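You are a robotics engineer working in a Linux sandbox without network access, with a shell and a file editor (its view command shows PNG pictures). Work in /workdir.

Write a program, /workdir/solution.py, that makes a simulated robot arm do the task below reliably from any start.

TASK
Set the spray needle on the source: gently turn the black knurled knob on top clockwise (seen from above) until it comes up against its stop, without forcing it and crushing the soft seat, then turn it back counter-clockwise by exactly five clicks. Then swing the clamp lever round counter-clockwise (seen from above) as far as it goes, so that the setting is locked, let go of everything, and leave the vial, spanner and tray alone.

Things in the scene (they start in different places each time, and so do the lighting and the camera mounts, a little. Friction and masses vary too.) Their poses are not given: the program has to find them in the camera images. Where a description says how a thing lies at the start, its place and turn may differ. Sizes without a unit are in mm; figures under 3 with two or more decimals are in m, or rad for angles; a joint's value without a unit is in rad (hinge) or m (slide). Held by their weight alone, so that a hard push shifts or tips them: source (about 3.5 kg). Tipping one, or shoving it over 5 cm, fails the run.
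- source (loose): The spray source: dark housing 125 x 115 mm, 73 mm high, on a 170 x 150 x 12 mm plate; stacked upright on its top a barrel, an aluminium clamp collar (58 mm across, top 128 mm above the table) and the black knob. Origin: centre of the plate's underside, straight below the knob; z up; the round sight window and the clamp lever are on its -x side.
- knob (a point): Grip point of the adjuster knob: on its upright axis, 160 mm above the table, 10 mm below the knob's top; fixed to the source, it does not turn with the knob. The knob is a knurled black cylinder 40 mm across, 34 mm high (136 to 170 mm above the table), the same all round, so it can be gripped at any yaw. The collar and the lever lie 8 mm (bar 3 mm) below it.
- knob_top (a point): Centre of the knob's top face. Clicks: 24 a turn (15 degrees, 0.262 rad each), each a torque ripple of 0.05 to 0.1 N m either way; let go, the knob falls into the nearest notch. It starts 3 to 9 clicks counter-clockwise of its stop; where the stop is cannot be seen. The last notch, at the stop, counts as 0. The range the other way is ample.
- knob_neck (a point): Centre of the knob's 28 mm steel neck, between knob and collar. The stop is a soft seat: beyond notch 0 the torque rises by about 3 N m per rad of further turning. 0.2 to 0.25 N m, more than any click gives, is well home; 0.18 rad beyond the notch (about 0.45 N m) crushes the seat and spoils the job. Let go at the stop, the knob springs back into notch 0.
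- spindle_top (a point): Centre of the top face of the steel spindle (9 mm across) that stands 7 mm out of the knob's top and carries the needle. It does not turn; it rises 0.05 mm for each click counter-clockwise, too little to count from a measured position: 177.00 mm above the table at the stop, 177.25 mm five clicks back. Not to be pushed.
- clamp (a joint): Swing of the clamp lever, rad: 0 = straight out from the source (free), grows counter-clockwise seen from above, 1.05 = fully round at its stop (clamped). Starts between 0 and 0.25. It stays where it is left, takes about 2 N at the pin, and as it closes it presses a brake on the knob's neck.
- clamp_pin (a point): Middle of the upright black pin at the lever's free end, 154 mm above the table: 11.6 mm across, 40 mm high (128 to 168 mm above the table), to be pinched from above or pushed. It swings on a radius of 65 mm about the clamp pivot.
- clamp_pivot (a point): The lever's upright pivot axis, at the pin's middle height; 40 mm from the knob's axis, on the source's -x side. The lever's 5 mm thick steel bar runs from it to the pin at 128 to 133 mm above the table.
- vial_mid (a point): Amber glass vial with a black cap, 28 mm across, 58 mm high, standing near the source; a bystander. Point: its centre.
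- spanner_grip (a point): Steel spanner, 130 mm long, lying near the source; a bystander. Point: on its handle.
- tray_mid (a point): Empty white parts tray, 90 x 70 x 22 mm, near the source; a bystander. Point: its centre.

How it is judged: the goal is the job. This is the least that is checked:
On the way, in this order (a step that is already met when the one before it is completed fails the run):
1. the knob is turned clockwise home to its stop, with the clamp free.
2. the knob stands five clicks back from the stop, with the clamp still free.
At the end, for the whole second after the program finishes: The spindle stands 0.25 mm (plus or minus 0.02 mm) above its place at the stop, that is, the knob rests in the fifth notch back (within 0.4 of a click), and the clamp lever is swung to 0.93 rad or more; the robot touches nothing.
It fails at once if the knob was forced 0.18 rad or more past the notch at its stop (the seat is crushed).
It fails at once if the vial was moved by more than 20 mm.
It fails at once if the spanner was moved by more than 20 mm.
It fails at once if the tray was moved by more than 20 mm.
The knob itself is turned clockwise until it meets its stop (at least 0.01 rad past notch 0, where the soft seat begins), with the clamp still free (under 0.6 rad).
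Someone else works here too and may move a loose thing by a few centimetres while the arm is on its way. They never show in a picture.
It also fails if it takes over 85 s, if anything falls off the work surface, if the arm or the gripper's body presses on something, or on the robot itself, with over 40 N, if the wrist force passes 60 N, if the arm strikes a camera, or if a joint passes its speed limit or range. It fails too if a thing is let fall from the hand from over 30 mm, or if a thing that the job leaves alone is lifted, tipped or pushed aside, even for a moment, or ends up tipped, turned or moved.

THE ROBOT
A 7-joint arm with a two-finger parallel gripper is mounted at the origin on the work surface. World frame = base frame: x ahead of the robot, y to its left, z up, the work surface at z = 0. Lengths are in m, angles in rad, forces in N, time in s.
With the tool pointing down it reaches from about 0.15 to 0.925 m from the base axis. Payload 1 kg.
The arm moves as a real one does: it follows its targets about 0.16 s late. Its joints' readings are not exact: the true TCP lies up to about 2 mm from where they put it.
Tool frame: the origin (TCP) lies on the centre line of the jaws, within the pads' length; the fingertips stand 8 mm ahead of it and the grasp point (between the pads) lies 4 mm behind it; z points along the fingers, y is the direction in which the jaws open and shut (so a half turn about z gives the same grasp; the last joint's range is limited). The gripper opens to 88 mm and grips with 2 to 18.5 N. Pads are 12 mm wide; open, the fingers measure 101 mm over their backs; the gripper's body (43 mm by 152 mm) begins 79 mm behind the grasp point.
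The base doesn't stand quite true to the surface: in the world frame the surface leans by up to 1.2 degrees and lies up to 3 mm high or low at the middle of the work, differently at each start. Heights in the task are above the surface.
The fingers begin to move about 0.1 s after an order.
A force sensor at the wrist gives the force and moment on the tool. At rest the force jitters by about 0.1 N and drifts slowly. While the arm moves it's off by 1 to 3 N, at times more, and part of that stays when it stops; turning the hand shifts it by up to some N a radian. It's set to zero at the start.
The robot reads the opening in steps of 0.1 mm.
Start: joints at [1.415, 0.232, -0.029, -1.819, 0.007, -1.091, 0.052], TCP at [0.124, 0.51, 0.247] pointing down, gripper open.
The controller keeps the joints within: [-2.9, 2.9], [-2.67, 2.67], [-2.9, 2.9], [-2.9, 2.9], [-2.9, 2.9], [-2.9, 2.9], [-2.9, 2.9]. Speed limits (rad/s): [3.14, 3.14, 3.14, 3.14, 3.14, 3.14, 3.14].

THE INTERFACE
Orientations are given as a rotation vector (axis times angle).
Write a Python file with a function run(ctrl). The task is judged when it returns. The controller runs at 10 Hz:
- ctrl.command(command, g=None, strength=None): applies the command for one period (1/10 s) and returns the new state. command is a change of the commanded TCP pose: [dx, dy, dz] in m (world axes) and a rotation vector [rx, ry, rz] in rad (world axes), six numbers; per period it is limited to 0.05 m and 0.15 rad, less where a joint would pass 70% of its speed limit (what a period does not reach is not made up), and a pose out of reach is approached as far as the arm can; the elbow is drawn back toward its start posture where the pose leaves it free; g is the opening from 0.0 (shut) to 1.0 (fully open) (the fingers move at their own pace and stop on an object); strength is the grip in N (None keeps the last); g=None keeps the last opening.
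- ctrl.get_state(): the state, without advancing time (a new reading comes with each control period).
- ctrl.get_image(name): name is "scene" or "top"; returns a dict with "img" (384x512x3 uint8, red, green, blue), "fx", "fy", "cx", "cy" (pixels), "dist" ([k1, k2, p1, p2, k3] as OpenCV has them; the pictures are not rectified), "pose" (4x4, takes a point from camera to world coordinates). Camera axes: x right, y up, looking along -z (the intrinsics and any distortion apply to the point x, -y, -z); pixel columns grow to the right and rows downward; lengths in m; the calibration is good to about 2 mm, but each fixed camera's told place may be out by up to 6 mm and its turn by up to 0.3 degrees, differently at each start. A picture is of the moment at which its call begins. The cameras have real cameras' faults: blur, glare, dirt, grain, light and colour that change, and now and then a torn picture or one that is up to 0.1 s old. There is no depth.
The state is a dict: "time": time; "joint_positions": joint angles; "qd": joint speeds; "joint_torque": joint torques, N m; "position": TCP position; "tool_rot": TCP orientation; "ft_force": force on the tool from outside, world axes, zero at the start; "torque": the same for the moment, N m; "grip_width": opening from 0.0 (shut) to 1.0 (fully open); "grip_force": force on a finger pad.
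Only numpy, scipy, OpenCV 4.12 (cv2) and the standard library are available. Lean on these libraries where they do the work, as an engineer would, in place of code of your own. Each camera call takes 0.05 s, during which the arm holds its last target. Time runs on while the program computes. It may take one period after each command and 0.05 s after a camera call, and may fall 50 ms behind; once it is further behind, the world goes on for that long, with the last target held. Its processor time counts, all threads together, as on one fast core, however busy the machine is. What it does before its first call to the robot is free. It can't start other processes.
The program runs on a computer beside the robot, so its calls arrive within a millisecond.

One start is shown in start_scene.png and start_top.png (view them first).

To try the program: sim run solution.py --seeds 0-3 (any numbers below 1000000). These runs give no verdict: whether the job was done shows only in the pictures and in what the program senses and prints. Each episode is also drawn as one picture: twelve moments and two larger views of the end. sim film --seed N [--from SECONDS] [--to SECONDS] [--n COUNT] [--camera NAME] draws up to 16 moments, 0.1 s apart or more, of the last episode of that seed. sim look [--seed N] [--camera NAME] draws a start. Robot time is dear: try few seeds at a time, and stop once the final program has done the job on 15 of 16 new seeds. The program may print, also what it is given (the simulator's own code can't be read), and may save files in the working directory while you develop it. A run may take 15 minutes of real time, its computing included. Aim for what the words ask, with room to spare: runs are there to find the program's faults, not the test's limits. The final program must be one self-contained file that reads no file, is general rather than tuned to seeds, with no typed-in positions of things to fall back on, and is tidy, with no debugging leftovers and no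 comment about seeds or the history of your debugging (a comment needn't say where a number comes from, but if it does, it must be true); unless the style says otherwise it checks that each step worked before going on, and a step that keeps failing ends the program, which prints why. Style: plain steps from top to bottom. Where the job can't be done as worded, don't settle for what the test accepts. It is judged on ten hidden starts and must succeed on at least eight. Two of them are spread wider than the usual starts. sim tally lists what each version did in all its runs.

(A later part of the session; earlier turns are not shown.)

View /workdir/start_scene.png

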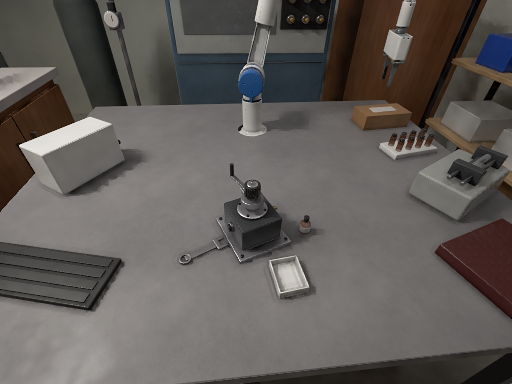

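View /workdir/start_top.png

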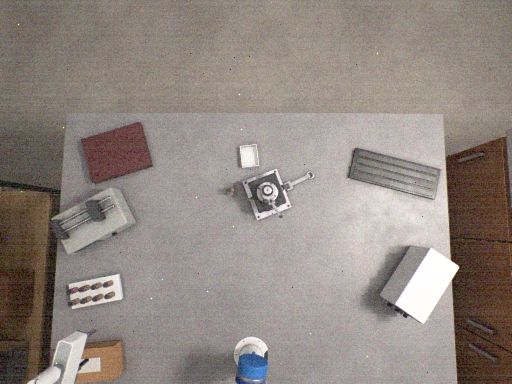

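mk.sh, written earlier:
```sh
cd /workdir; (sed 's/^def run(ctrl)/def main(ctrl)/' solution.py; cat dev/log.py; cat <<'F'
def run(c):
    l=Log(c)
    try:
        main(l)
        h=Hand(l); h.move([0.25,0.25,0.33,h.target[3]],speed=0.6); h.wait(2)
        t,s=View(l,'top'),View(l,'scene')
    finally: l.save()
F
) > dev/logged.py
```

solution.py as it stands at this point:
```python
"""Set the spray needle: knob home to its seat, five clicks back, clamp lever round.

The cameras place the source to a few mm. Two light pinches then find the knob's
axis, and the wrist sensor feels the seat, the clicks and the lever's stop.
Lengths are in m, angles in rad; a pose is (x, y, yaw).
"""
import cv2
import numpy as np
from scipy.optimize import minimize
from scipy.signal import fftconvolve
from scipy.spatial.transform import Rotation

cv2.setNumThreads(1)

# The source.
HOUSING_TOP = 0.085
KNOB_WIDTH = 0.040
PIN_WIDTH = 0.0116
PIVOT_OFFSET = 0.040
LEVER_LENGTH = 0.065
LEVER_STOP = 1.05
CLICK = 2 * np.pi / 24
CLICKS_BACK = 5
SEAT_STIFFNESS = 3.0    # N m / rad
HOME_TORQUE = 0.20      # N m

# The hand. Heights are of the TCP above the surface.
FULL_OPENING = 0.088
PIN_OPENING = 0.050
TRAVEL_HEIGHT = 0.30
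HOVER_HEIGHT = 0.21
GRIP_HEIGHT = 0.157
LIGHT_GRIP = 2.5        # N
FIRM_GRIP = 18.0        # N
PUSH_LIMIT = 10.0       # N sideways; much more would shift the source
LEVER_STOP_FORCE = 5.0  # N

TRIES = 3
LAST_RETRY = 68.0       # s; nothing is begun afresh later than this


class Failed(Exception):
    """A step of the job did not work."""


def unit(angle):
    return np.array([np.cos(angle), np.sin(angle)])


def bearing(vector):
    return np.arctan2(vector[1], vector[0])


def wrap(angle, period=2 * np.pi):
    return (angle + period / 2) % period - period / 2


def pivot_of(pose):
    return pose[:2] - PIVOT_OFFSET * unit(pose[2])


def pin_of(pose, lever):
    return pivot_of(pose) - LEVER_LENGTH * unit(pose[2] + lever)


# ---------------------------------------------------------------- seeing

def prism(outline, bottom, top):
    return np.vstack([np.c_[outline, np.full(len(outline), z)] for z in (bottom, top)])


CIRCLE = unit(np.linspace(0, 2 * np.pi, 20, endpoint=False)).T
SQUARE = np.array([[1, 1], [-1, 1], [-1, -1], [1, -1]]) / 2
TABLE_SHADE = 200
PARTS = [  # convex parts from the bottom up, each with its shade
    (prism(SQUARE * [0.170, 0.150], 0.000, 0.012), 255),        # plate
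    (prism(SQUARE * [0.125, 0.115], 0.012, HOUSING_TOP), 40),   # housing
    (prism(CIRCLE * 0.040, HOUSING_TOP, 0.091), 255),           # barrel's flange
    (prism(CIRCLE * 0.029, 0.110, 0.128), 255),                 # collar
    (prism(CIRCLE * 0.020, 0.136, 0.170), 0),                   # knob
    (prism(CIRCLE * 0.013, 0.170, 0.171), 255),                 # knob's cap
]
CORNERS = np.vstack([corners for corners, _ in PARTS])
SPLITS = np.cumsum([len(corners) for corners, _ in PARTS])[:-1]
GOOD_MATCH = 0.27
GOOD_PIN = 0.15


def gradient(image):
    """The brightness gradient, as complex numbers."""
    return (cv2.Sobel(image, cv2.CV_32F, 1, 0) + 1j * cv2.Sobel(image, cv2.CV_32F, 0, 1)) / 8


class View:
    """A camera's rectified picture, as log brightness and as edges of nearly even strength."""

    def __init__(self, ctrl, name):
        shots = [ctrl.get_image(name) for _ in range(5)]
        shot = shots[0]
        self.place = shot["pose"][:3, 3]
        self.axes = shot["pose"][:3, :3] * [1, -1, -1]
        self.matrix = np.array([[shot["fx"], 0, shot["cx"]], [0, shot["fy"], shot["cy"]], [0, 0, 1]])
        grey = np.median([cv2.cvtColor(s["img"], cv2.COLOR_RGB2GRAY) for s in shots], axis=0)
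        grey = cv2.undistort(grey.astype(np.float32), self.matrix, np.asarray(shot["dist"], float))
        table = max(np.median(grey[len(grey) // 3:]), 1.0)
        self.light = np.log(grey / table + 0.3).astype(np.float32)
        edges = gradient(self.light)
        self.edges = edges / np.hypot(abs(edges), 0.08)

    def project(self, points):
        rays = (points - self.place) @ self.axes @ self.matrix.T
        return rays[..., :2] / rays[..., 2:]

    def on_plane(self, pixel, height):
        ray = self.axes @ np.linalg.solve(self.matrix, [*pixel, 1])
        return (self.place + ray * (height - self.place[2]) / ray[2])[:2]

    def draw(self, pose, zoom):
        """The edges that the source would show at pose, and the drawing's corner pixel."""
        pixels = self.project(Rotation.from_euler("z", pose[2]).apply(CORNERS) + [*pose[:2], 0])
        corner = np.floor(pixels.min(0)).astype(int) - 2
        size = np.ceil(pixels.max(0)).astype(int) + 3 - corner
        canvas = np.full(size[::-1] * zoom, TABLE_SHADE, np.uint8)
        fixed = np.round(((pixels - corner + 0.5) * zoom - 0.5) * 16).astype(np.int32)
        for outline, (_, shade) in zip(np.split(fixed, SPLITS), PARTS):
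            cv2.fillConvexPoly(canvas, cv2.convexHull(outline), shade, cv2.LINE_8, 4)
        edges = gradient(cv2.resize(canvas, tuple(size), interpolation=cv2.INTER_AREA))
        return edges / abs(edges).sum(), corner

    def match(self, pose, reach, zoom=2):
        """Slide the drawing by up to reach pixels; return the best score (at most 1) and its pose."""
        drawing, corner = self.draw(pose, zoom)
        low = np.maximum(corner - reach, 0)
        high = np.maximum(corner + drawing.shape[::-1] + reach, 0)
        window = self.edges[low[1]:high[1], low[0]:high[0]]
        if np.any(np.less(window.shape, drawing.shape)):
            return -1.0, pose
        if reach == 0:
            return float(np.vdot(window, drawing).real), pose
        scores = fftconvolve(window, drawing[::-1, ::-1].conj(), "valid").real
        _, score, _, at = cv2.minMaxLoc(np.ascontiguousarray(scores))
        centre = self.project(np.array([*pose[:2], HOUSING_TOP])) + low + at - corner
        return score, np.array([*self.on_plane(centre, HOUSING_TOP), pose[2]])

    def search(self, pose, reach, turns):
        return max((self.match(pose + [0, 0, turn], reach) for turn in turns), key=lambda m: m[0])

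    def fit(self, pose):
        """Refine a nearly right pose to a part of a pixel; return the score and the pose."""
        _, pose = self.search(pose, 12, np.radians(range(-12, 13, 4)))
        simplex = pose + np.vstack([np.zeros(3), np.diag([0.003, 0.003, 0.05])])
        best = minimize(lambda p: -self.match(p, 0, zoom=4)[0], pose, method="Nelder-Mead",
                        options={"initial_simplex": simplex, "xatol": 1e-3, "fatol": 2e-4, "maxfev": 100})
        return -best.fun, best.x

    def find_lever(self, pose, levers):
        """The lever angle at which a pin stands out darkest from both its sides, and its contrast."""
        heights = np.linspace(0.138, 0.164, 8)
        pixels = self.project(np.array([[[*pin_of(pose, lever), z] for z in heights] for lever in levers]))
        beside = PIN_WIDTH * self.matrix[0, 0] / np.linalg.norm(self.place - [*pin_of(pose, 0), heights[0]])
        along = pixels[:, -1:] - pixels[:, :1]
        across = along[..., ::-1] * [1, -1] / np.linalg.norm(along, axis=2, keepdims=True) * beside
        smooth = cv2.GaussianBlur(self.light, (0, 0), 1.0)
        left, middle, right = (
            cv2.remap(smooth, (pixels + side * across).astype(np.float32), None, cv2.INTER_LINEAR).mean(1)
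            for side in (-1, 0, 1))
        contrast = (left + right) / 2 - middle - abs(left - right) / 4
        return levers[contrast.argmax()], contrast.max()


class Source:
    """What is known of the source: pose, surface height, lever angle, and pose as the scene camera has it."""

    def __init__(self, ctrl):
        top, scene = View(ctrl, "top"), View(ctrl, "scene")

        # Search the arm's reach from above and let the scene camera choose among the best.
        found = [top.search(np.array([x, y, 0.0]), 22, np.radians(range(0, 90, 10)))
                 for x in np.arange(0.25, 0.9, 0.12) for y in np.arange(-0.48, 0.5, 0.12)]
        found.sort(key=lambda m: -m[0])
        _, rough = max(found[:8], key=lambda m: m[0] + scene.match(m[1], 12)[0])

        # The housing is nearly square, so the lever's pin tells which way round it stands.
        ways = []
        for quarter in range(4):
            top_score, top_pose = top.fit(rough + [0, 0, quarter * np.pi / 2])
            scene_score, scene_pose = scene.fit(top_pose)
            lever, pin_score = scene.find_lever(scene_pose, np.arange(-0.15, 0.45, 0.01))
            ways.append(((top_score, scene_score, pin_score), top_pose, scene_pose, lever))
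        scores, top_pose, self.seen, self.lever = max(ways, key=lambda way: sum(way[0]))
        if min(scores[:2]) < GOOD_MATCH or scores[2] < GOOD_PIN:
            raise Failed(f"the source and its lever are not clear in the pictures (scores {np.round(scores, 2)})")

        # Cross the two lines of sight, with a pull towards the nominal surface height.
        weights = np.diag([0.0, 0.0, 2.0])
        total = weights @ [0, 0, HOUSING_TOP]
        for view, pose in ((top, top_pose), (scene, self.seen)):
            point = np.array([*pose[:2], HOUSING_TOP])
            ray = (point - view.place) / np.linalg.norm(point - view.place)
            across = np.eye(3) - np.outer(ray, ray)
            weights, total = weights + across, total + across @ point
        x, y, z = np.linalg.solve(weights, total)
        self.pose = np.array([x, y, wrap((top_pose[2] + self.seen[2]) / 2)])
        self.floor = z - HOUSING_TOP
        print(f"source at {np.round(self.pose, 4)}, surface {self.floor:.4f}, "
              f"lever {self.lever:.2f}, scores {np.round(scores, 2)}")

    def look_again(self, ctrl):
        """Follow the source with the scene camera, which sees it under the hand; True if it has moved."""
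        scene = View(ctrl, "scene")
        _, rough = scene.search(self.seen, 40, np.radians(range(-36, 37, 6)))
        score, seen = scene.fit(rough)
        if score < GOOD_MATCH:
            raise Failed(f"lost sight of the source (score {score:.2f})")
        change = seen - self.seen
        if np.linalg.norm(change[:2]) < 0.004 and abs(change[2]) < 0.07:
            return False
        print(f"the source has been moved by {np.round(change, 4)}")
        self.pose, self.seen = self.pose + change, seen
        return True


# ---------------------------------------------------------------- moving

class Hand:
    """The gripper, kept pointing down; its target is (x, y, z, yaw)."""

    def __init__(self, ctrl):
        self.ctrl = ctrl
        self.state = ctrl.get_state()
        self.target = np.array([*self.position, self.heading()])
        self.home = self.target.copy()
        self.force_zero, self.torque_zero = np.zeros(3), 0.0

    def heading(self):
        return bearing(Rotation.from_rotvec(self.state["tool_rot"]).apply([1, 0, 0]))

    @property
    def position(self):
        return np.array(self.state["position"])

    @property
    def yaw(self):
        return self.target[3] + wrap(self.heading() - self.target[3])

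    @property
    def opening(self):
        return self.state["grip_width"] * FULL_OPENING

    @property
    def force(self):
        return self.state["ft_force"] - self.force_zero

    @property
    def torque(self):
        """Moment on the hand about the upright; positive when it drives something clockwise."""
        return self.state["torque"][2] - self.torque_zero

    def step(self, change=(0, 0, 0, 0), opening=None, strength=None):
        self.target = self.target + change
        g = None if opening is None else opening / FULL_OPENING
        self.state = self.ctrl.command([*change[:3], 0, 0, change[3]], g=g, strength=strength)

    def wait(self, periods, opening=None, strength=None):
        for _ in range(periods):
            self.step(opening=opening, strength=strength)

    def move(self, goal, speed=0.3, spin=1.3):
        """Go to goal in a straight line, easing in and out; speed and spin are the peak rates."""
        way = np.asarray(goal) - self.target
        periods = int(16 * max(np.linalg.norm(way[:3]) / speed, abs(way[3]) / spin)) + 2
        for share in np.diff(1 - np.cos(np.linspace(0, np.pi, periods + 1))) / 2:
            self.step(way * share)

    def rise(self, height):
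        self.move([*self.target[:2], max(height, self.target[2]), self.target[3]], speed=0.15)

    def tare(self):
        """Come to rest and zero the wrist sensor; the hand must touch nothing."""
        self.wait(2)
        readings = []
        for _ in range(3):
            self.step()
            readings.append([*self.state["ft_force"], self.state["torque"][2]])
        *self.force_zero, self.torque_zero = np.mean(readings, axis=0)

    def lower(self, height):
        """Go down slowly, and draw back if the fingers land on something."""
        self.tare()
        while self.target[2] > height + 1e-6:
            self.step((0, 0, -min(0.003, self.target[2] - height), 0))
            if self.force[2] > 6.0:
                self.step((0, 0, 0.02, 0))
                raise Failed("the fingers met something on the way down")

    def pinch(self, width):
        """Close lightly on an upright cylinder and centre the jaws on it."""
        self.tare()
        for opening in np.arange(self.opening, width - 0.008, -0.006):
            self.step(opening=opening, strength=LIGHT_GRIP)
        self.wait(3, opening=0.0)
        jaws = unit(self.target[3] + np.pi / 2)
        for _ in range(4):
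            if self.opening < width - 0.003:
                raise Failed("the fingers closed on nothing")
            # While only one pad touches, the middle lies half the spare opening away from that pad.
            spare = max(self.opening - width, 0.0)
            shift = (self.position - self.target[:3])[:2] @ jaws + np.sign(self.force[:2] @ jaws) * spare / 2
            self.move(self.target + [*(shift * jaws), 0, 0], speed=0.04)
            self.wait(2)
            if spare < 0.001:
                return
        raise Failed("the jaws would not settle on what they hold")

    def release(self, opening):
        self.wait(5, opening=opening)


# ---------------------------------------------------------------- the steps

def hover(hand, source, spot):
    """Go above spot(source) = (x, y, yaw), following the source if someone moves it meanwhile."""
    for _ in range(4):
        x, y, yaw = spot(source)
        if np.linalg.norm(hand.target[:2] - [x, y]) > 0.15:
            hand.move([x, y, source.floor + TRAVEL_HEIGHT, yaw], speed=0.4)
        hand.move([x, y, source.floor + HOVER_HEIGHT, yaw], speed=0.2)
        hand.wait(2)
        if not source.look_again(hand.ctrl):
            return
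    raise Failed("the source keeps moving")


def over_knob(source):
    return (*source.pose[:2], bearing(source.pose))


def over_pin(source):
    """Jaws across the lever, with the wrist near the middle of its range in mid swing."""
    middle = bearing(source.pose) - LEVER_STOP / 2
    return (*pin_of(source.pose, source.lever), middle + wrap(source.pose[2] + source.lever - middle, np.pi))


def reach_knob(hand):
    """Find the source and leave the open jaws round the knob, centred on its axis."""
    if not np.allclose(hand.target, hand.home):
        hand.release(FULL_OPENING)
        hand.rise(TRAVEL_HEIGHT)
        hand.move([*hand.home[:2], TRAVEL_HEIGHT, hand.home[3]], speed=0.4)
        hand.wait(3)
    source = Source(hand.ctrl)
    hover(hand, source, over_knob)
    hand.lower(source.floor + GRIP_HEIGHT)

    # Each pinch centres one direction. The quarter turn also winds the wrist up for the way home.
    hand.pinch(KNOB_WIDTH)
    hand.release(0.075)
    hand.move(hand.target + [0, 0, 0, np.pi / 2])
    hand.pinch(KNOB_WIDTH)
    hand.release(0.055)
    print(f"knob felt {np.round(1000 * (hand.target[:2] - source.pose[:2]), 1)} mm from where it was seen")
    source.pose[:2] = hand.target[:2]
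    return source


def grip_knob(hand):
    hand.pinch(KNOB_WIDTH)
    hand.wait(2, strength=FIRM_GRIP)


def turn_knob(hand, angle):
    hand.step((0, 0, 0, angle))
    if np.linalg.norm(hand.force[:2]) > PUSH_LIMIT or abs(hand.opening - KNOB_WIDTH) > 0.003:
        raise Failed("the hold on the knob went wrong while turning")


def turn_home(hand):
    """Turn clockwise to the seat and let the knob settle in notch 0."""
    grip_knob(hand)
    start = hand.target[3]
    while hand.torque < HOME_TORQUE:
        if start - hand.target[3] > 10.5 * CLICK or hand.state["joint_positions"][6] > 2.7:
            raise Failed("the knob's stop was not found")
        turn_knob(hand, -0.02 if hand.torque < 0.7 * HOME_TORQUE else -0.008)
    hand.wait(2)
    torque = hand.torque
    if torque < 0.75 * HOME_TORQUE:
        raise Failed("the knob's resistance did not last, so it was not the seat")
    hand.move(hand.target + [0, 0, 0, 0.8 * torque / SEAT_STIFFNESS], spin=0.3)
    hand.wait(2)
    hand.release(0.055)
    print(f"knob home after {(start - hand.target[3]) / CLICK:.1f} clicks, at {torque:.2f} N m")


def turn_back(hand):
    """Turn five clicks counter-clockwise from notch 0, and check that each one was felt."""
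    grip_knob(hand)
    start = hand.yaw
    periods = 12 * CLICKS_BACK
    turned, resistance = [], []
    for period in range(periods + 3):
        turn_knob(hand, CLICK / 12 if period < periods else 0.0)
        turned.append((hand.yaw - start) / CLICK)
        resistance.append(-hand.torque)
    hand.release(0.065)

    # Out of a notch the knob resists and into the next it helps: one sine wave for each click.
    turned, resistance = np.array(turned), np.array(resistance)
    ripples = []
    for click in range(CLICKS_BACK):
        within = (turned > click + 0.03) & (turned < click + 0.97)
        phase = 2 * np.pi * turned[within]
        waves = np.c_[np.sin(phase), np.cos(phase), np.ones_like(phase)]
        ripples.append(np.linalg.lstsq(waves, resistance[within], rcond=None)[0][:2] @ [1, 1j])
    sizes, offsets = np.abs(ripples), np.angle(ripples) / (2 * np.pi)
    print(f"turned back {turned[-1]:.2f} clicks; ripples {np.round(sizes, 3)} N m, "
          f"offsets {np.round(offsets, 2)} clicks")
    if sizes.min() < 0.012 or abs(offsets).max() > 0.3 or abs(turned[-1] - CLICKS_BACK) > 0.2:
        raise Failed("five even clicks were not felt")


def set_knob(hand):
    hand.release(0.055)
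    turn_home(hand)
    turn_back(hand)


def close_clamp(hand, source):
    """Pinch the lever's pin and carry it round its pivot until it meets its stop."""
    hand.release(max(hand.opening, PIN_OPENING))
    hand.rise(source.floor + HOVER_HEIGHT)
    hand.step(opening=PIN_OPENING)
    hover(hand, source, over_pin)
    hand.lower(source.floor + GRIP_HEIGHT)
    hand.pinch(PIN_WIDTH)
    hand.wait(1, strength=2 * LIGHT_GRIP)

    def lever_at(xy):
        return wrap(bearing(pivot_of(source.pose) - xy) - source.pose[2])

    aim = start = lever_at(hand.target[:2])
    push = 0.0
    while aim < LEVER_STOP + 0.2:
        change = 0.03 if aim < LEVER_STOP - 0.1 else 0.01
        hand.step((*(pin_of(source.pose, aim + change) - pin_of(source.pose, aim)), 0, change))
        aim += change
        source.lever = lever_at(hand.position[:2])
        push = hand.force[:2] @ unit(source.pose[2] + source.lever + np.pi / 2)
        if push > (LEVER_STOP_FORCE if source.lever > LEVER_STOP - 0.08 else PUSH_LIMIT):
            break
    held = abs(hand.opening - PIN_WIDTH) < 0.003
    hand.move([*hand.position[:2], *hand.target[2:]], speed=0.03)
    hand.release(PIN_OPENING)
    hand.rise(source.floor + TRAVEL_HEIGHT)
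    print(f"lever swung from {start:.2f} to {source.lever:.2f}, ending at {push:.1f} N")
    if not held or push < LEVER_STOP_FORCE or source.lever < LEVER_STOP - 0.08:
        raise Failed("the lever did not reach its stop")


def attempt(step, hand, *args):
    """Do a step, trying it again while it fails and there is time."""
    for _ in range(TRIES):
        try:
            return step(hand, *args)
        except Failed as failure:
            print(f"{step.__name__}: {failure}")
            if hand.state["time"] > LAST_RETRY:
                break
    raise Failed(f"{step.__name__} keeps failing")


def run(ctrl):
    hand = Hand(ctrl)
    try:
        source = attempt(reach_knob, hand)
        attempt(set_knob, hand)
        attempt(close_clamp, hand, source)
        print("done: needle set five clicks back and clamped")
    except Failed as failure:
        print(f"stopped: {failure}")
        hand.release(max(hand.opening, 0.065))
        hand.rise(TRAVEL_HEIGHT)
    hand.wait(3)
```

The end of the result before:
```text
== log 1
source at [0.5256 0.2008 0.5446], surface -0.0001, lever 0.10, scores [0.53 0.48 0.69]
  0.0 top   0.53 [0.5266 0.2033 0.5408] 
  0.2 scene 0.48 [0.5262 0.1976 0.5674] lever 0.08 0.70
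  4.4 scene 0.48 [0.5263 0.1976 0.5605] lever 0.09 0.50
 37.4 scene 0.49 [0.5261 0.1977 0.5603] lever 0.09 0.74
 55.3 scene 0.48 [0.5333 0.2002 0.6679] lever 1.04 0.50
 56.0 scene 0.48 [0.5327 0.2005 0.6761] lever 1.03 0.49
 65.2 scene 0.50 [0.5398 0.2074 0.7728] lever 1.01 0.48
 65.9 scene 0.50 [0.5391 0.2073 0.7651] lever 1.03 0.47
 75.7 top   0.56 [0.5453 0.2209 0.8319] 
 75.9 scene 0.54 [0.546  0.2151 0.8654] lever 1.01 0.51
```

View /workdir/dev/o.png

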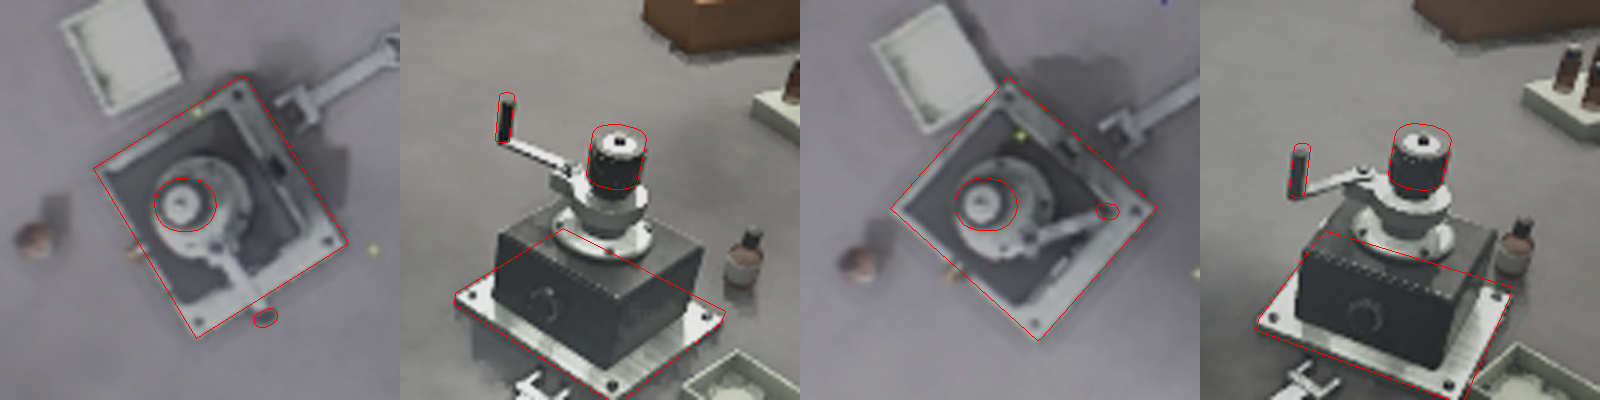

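```bash
cd /workdir; python3 - <<'E'
s=open('solution.py').read()
def rep(a,b):
    global s
    assert s.count(a)==1,a
    s=s.replace(a,b)
rep('''LIGHT_GRIP = 2.5        # N
FIRM_GRIP = 18.0        # N
PUSH_LIMIT = 10.0       # N sideways; much more would shift the source
LEVER_STOP_FORCE = 5.0  # N
''','''SENSOR_ARM = 0.19       # from the wrist sensor down to the pads
LIGHT_GRIP = 2.0        # N
FIRM_GRIP = 18.0        # N
PUSH_LIMIT = 10.0       # N sideways
COMPLIANCE = np.array([0.0004, 0.0004, 0.0002])   # m / N, while the knob is held
''')
rep('''    def look_again(self, ctrl):
        """Follow the source with the scene camera, which sees it under the hand; True if it has moved."""
        scene = View(ctrl, "scene")
''','''    def follow(self, scene):
        """Update the pose from the scene camera, which sees the source under the hand; True if it has moved."""
''')
rep('source.look_again(hand.ctrl)','source.follow(View(hand.ctrl, "scene"))')
rep('''        self.force_zero, self.torque_zero = np.zeros(3), 0.0
''','''        self.force_zero, self.moment_zero, self.yielded = np.zeros((3, 3))
''')
rep('''        return self.state["torque"][2] - self.torque_zero
''','''        return self.state["torque"][2] - self.moment_zero[2]

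    @property
    def side_force(self):
        """Level force on the pads, from the wrist's moment, which is far steadier than its force."""
        moment = self.state["torque"] - self.moment_zero
        return np.array([-moment[1], moment[0]]) / SENSOR_ARM
''')
rep('''            readings.append([*self.state["ft_force"], self.state["torque"][2]])
        *self.force_zero, self.torque_zero = np.mean(readings, axis=0)
''','''            readings.append([self.state["ft_force"], self.state["torque"]])
        self.force_zero, self.moment_zero = np.mean(readings, axis=0)
        self.yielded = np.zeros(3)

    def give(self):
        """This period's shift of the target that makes the stiff arm yield like a soft spring."""
        shift = 0.25 * (COMPLIANCE * self.force - self.yielded)
        self.yielded = self.yielded + shift
        return shift
''')
rep("np.sign(self.force[:2] @ jaws)","np.sign(self.side_force @ jaws)")
rep("hand.step((0, 0, 0, angle))","hand.step((*hand.give(), angle))")
rep('''def set_knob(hand):
    hand.release(0.055)
''','''def set_knob(hand, source):
    """From the wound-up wrist position, turn the knob home and then back."""
    wound_up = [*source.pose[:2], source.floor + GRIP_HEIGHT, source.wound_yaw]
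    if not np.allclose(hand.target, wound_up):
        hand.release(0.065)
        hand.move(wound_up)
''')
rep("source.wound_yaw","bearing(source.pose) + np.pi / 2")
rep("if not np.allclose(hand.target, wound_up):","if hand.opening < 0.05 or abs(hand.target[3] - wound_up[3]) > 0.1:")
rep("attempt(set_knob, hand)","attempt(set_knob, hand, source)")
a=s.index("def close_clamp"); b=s.index("def attempt")
s=s[:a]+'''def close_clamp(hand, source):
    """Push the lever's pin round its pivot until it meets its stop."""
    hand.release(max(hand.opening, PIN_OPENING))
    hand.rise(source.floor + HOVER_HEIGHT)
    hand.step(opening=PIN_OPENING)
    hover(hand, source, over_pin)
    hand.lower(source.floor + GRIP_HEIGHT + 0.002)

    # Find the pin with a pinch, then only cage it: held tight, it would lift and drag the source.
    play = 0.002
    hand.pinch(PIN_WIDTH)
    hand.wait(3, opening=PIN_WIDTH + 2 * play, strength=FIRM_GRIP)

    def lever_at(xy):
        return wrap(bearing(pivot_of(source.pose) - xy) - source.pose[2])

    # The source slides at a few N, so creep up to the stop and give way at the first rise in force.
    # The hand sinks a little all the way, so that the pad's friction presses the source down.
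    near_stop = LEVER_STOP - 0.09
    aim = start = lever_at(hand.target[:2])
    pushes, stopped = [], False
    while aim < LEVER_STOP + 0.1 and not stopped:
        change = 0.025 if aim < near_stop else 0.005
        hand.step((*(pin_of(source.pose, aim + change) - pin_of(source.pose, aim)), -0.004 * change, change))
        aim += change
        source.lever = lever_at(hand.position[:2]) - play / LEVER_LENGTH
        against = unit(source.pose[2] + source.lever + np.pi / 2)
        pushes.append(hand.side_force @ against)
        stopped = pushes[-1] > (np.median(pushes) + 0.9 if source.lever > near_stop else 0.6 * PUSH_LIMIT)
    hand.step((*(hand.position[:2] + play / 2 * against - hand.target[:2]), 0, 0), opening=PIN_OPENING)
    hand.wait(3)
    hand.rise(source.floor + TRAVEL_HEIGHT)
    print(f"lever pushed from {start:.2f} to {source.lever:.2f} with {np.median(pushes):.1f} N, "
          f"{pushes[-1]:.1f} N at the end")

    # If the stop was not felt where it should be, the camera decides.
    if not stopped or source.lever < near_stop:
        scene = View(hand.ctrl, "scene")
        source.follow(scene)
        lever, contrast = scene.find_lever(source.seen, np.arange(-0.15, 1.25, 0.01))
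        if contrast < GOOD_PIN:
            raise Failed("the lever's stop was not felt and its pin cannot be seen")
        source.lever = lever
        print(f"lever seen at {lever:.2f}")
        if lever < near_stop:
            raise Failed("the lever did not reach its stop")


'''+s[b:]
open('solution.py','w').write(s)
E
sh dev/mk.sh; sim run dev/logged.py --seeds 1; python3 dev/ev.py 2; python3 dev/plot.py 2 7 52
```

View /workdir/dev/o.png

```text
seed 1: ran (53.17 s, 0.57 s of it while the program computed)
  peaks (forces smoothed over 0.04 s; joint_speed as a share of its limit): {'wrist_N': 5.74, 'joint_speed': 0.34}
  printed:
    source at [0.5256 0.2008 0.5446], surface -0.0001, lever 0.10, scores [0.53 0.48 0.69]
    knob felt [ 5.1 -6.5] mm from where it was seen
    knob home after 5.0 clicks, at 0.25 N m
    turned back 5.00 clicks; ripples [0.024 0.029 0.034 0.036 0.026] N m, offsets [ 0.   -0.02 -0.   -0.03 -0.03] clicks
    lever pushed from 0.10 to 1.04 with 1.9 N, 3.6 N at the end
    done: needle set five clicks back and clamped
    log 2
seed 1 drawn, picture: /workdir/pics/film_5_1.png
1 run
== log 2
source at [0.5256 0.2008 0.5446], surface -0.0001, lever 0.10, scores [0.53 0.48 0.69]
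  0.0 top   0.53 [0.5266 0.2033 0.5408] 
  0.2 scene 0.48 [0.5262 0.1976 0.5674] lever 0.08 0.70
  4.4 scene 0.48 [0.5263 0.1976 0.5605] lever 0.09 0.50
 37.3 scene 0.48 [0.5261 0.1977 0.5606] lever 0.09 0.74
 51.4 top   0.53 [0.5261 0.2032 0.5321] 
 51.6 scene 0.48 [0.5259 0.1985 0.5523] lever 1.02 0.68
```

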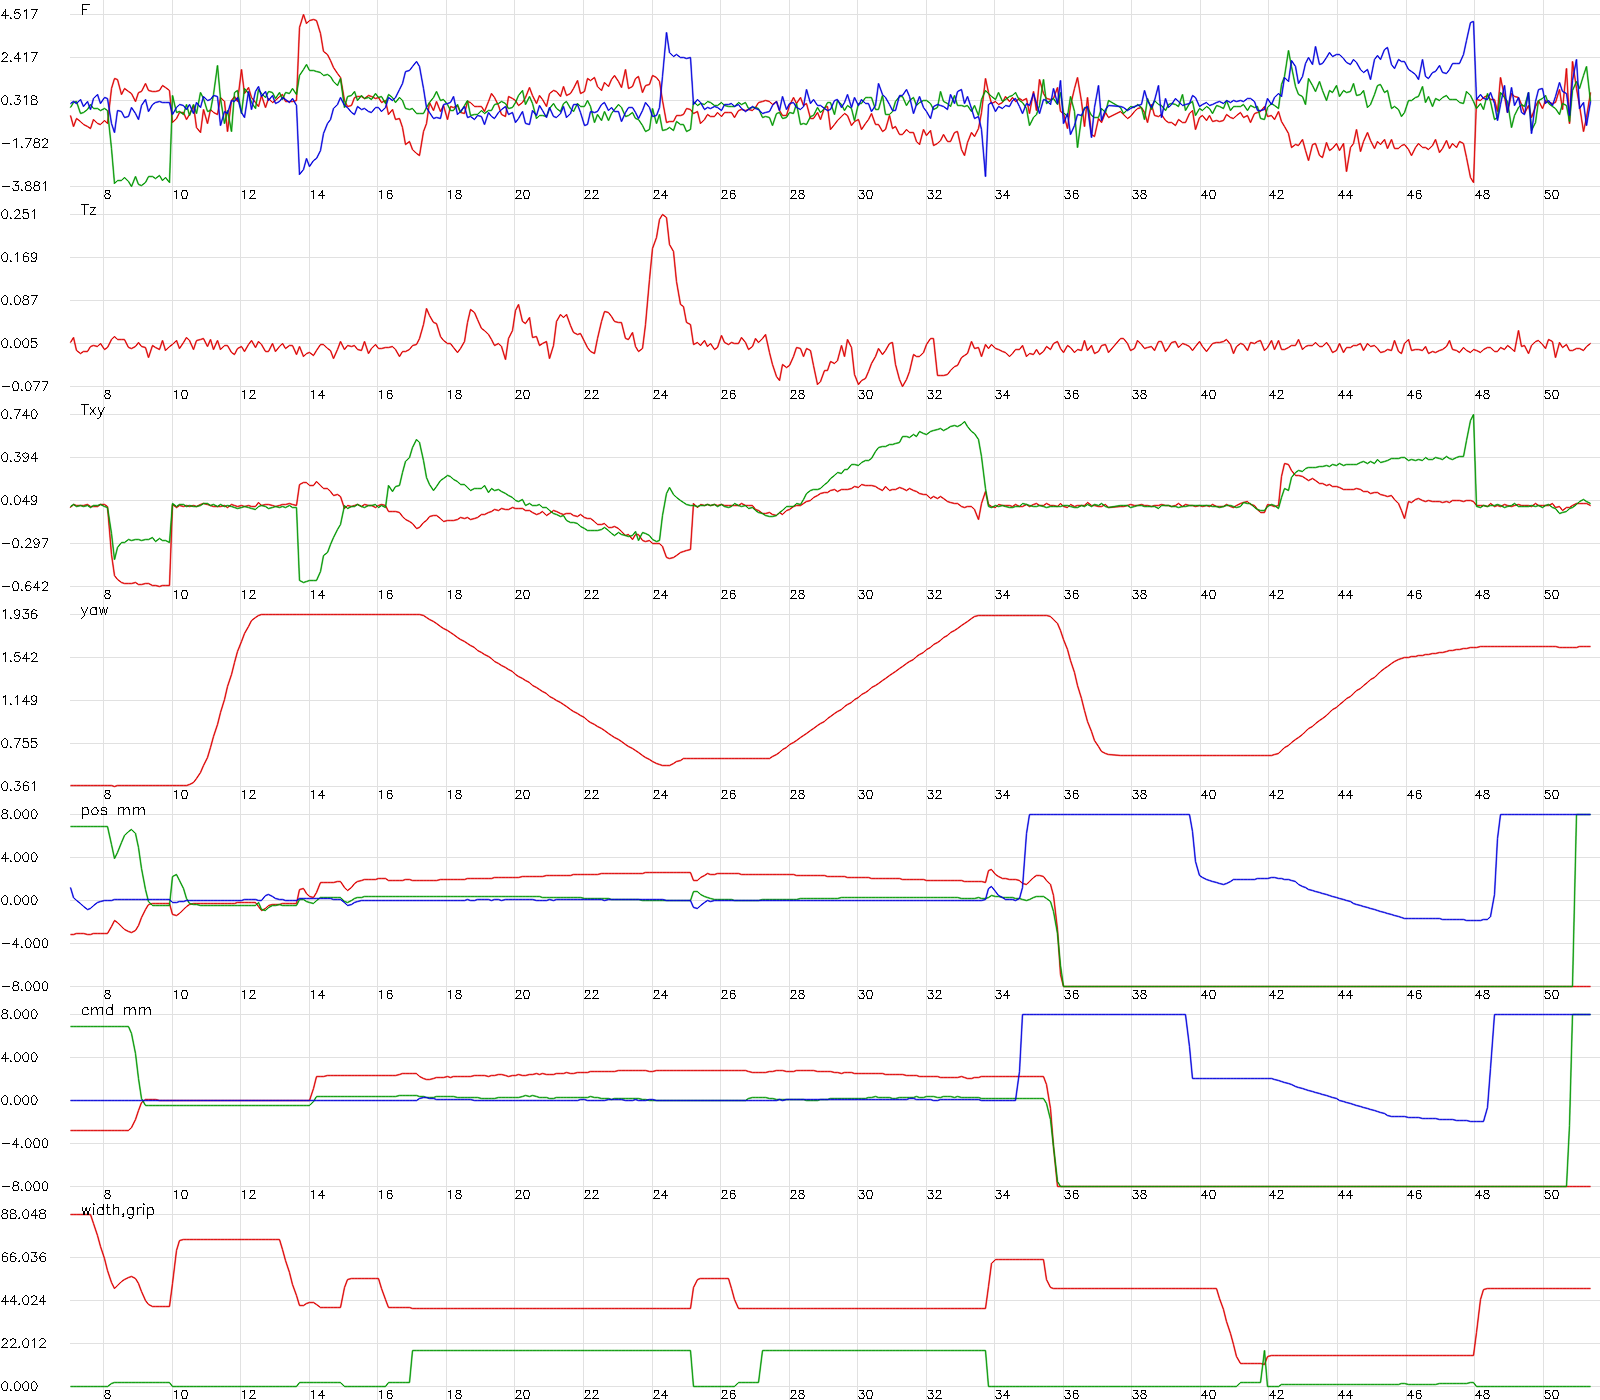

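```bash
cd /workdir; python3 - <<'E'
s=open('solution.py').read()
s=s.replace('''    hand.wait(3, opening=PIN_WIDTH + 2 * play, strength=FIRM_GRIP)
''','''    hand.wait(3, opening=PIN_WIDTH + 2 * play)
    hand.step(strength=FIRM_GRIP)
''')
open('solution.py','w').write(s)
E
sh dev/mk.sh; sim run dev/logged.py --seeds 2-7; python3 dev/ev.py 3 4 5 6 7 8
```

View /workdir/dev/o.png

```text
seed 2: ran (56.4 s, 0.5 s of it while the program computed)
  peaks (forces smoothed over 0.04 s; joint_speed as a share of its limit): {'wrist_N': 7.43, 'joint_speed': 0.37}
  printed:
    source at [ 0.6656  0.0051 -0.3848], surface 0.0005, lever -0.14, scores [0.65 0.34 0.81]
    knob felt [-7.3 -2.4] mm from where it was seen
    knob home after 6.6 clicks, at 0.24 N m
    turned back 5.00 clicks; ripples [0.031 0.031 0.032 0.03  0.027] N m, offsets [-0.02  0.01  0.01 -0.04 -0.  ] clicks
    lever pushed from -0.14 to 0.96 with 1.9 N, 4.3 N at the end
    done: needle set five clicks back and clamped
    log 5
seed 3: ran (54.09 s, 0.49 s of it while the program computed)
  peaks (forces smoothed over 0.04 s; joint_speed as a share of its limit): {'wrist_N': 5.9, 'joint_speed': 0.37}
  printed:
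    source at [ 0.501  -0.2     0.0741], surface -0.0002, lever 0.17, scores [0.65 0.4  0.58]
    knob felt [-3.2  0.1] mm from where it was seen
    knob home after 4.1 clicks, at 0.24 N m
    turned back 5.00 clicks; ripples [0.031 0.027 0.024 0.024 0.028] N m, offsets [-0.02 -0.    0.01  0.    0.01] clicks
    lever pushed from 0.16 to 1.08 with 2.0 N, 3.1 N at the end
    done: needle set five clicks back and clamped
    log 4
seed 4: ran (56.68 s, 0.57 s of it while the program computed)
  peaks (forces smoothed over 0.04 s; joint_speed as a share of its limit): {'wrist_N': 5.12, 'joint_speed': 0.36}
  printed:
    source at [ 0.6421  0.0536 -0.506 ], surface 0.0014, lever 0.08, scores [0.68 0.59 0.72]
    knob felt [ 5.3 -1.5] mm from where it was seen
    knob home after 6.7 clicks, at 0.24 N m
    turned back 5.00 clicks; ripples [0.032 0.033 0.026 0.035 0.032] N m, offsets [ 0.01 -0.02 -0.01 -0.    0.03] clicks
    lever pushed from 0.08 to 1.06 with 1.9 N, 2.8 N at the end
    done: needle set five clicks back and clamped
    log 6
seed 5: ran (52.19 s, 0.49 s of it while the program computed)
  peaks (forces smoothed over 0.04 s; joint_speed as a share of its limit): {'wrist_N': 5.34, 'joint_speed': 0.4}
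  printed:
    source at [ 0.5021  0.104  -0.2563], surface 0.0012, lever 0.10, scores [0.64 0.51 0.69]
    knob felt [ 1.  -1.9] mm from where it was seen
    knob home after 3.6 clicks, at 0.23 N m
    turned back 5.00 clicks; ripples [0.031 0.032 0.03  0.025 0.027] N m, offsets [ 0.02 -0.03 -0.02 -0.01  0.02] clicks
    lever pushed from 0.09 to 1.05 with 2.1 N, 3.5 N at the end
    done: needle set five clicks back and clamped
    log 3
seed 6: ran (55.03 s, 0.53 s of it while the program computed)
  peaks (forces smoothed over 0.04 s; joint_speed as a share of its limit): {'wrist_N': 4.69, 'joint_speed': 0.36}
  printed:
    source at [ 0.6731  0.0047 -0.3742], surface 0.0006, lever 0.18, scores [0.69 0.56 0.58]
    knob felt [ 2.4 -1.3] mm from where it was seen
    knob home after 6.0 clicks, at 0.28 N m
    turned back 5.00 clicks; ripples [0.028 0.026 0.03  0.03  0.028] N m, offsets [-0.01  0.05 -0.01 -0.02  0.02] clicks
    lever pushed from 0.18 to 1.05 with 2.1 N, 3.1 N at the end
    done: needle set five clicks back and clamped
    log 7
seed 7: ran (54.53 s, 0.72 s of it while the program computed)
  peaks (forces smoothed over 0.04 s; joint_speed as a share of its limit): {'wrist_N': 4.93, 'joint_speed': 0.36}
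  printed:
    source at [ 0.7078  0.0494 -0.3265], surface 0.0012, lever 0.21, scores [0.61 0.59 0.71]
    knob felt [ 2.  -2.4] mm from where it was seen
    knob home after 5.0 clicks, at 0.26 N m
    turned back 5.00 clicks; ripples [0.031 0.032 0.025 0.027 0.03 ] N m, offsets [-0.    0.01  0.    0.   -0.03] clicks
    lever pushed from 0.21 to 1.05 with 2.0 N, 3.4 N at the end
    done: needle set five clicks back and clamped
    log 8
seed 2 drawn, picture: /workdir/pics/film_11_2.png
seed 3 drawn, picture: /workdir/pics/film_11_3.png
seed 4 drawn, picture: /workdir/pics/film_11_4.png
seed 5 drawn, picture: /workdir/pics/film_11_5.png
seed 6 drawn, picture: /workdir/pics/film_11_6.png
seed 7 drawn, picture: /workdir/pics/film_11_7.png
6 run
== log 3
source at [ 0.5021  0.104  -0.2563], surface 0.0012, lever 0.10, scores [0.64 0.51 0.69]
  0.0 top   0.63 [ 0.5039  0.1041 -0.2608] 
  0.2 scene 0.51 [ 0.4956  0.1054 -0.2486] lever 0.10 0.69
  4.5 scene 0.52 [ 0.4956  0.1054 -0.2494] lever 0.11 0.88
 36.1 scene 0.51 [ 0.4956  0.1054 -0.2478] lever 0.10 0.85
 50.4 top   0.63 [ 0.504   0.1048 -0.2659] 
 50.6 scene 0.51 [ 0.4956  0.1054 -0.2492] lever 1.10 0.95
== log 4
source at [ 0.501  -0.2     0.0741], surface -0.0002, lever 0.17, scores [0.65 0.4  0.58]
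  0.0 top   0.65 [ 0.5005 -0.2017  0.0794] 
  0.2 scene 0.38 [ 0.516  -0.197   0.0518] lever 0.18 0.70
  5.5 scene 0.38 [ 0.5154 -0.1969  0.0453] lever 0.19 0.70
 36.8 scene 0.38 [ 0.516  -0.197   0.0506] lever 0.18 0.69
 52.3 top   0.65 [ 0.5006 -0.2018  0.0943] 
 52.5 scene 0.38 [ 0.516  -0.1968  0.0511] lever 1.11 0.69
== log 5
source at [ 0.6656  0.0051 -0.3848], surface 0.0005, lever -0.14, scores [0.65 0.34 0.81]
  0.0 top   0.65 [ 0.6665  0.0055 -0.4942] 
  0.2 scene 0.34 [ 0.6636  0.0049 -0.2874] lever -0.13 0.81
  5.2 scene 0.35 [ 0.665   0.0048 -0.2812] lever -0.14 0.84
 40.8 scene 0.34 [ 0.6645  0.0052 -0.2959] lever -0.11 0.82
 54.6 top   0.65 [ 0.6672  0.0044 -0.477 ] 
 54.9 scene 0.35 [ 0.668   0.0049 -0.4195] lever 1.00 0.84
== log 6
source at [ 0.6421  0.0536 -0.506 ], surface 0.0014, lever 0.08, scores [0.68 0.59 0.72]
  0.0 top   0.67 [ 0.6443  0.0526 -0.5072] 
  0.2 scene 0.59 [ 0.6356  0.0562 -0.4984] lever 0.08 0.72
  5.1 scene 0.59 [ 0.6356  0.0562 -0.4973] lever 0.08 0.71
 40.2 scene 0.58 [ 0.6355  0.0562 -0.4977] lever 0.08 0.70
 54.9 top   0.64 [ 0.6446  0.0525 -0.512 ] 
 55.1 scene 0.58 [ 0.6352  0.0563 -0.4997] lever 1.06 0.72
== log 7
source at [ 0.6731  0.0047 -0.3742], surface 0.0006, lever 0.18, scores [0.69 0.56 0.58]
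  0.0 top   0.68 [ 0.6739  0.0027 -0.3799] 
  0.2 scene 0.56 [ 0.6707  0.0072 -0.3653] lever 0.17 0.58
  5.2 scene 0.56 [ 0.6707  0.0071 -0.3655] lever 0.17 0.55
 39.1 scene 0.56 [ 0.671   0.0073 -0.3636] lever 0.17 0.53
 53.2 top   0.66 [ 0.674   0.003  -0.3855] 
 53.5 scene 0.56 [ 0.671   0.0072 -0.3635] lever 1.08 0.55
== log 8
source at [ 0.7078  0.0494 -0.3265], surface 0.0012, lever 0.21, scores [0.61 0.59 0.71]
  0.0 top   0.61 [ 0.7097  0.0472 -0.3374] 
  0.2 scene 0.59 [ 0.7029  0.0531 -0.3146] lever 0.21 0.70
  5.4 scene 0.60 [ 0.7029  0.053  -0.3118] lever 0.20 0.48
 38.4 scene 0.59 [ 0.703   0.0529 -0.3118] lever 0.20 0.70
 52.7 top   0.61 [ 0.7096  0.0472 -0.3387] 
 53.0 scene 0.59 [ 0.7028  0.0532 -0.3082] lever 1.05 0.66
```

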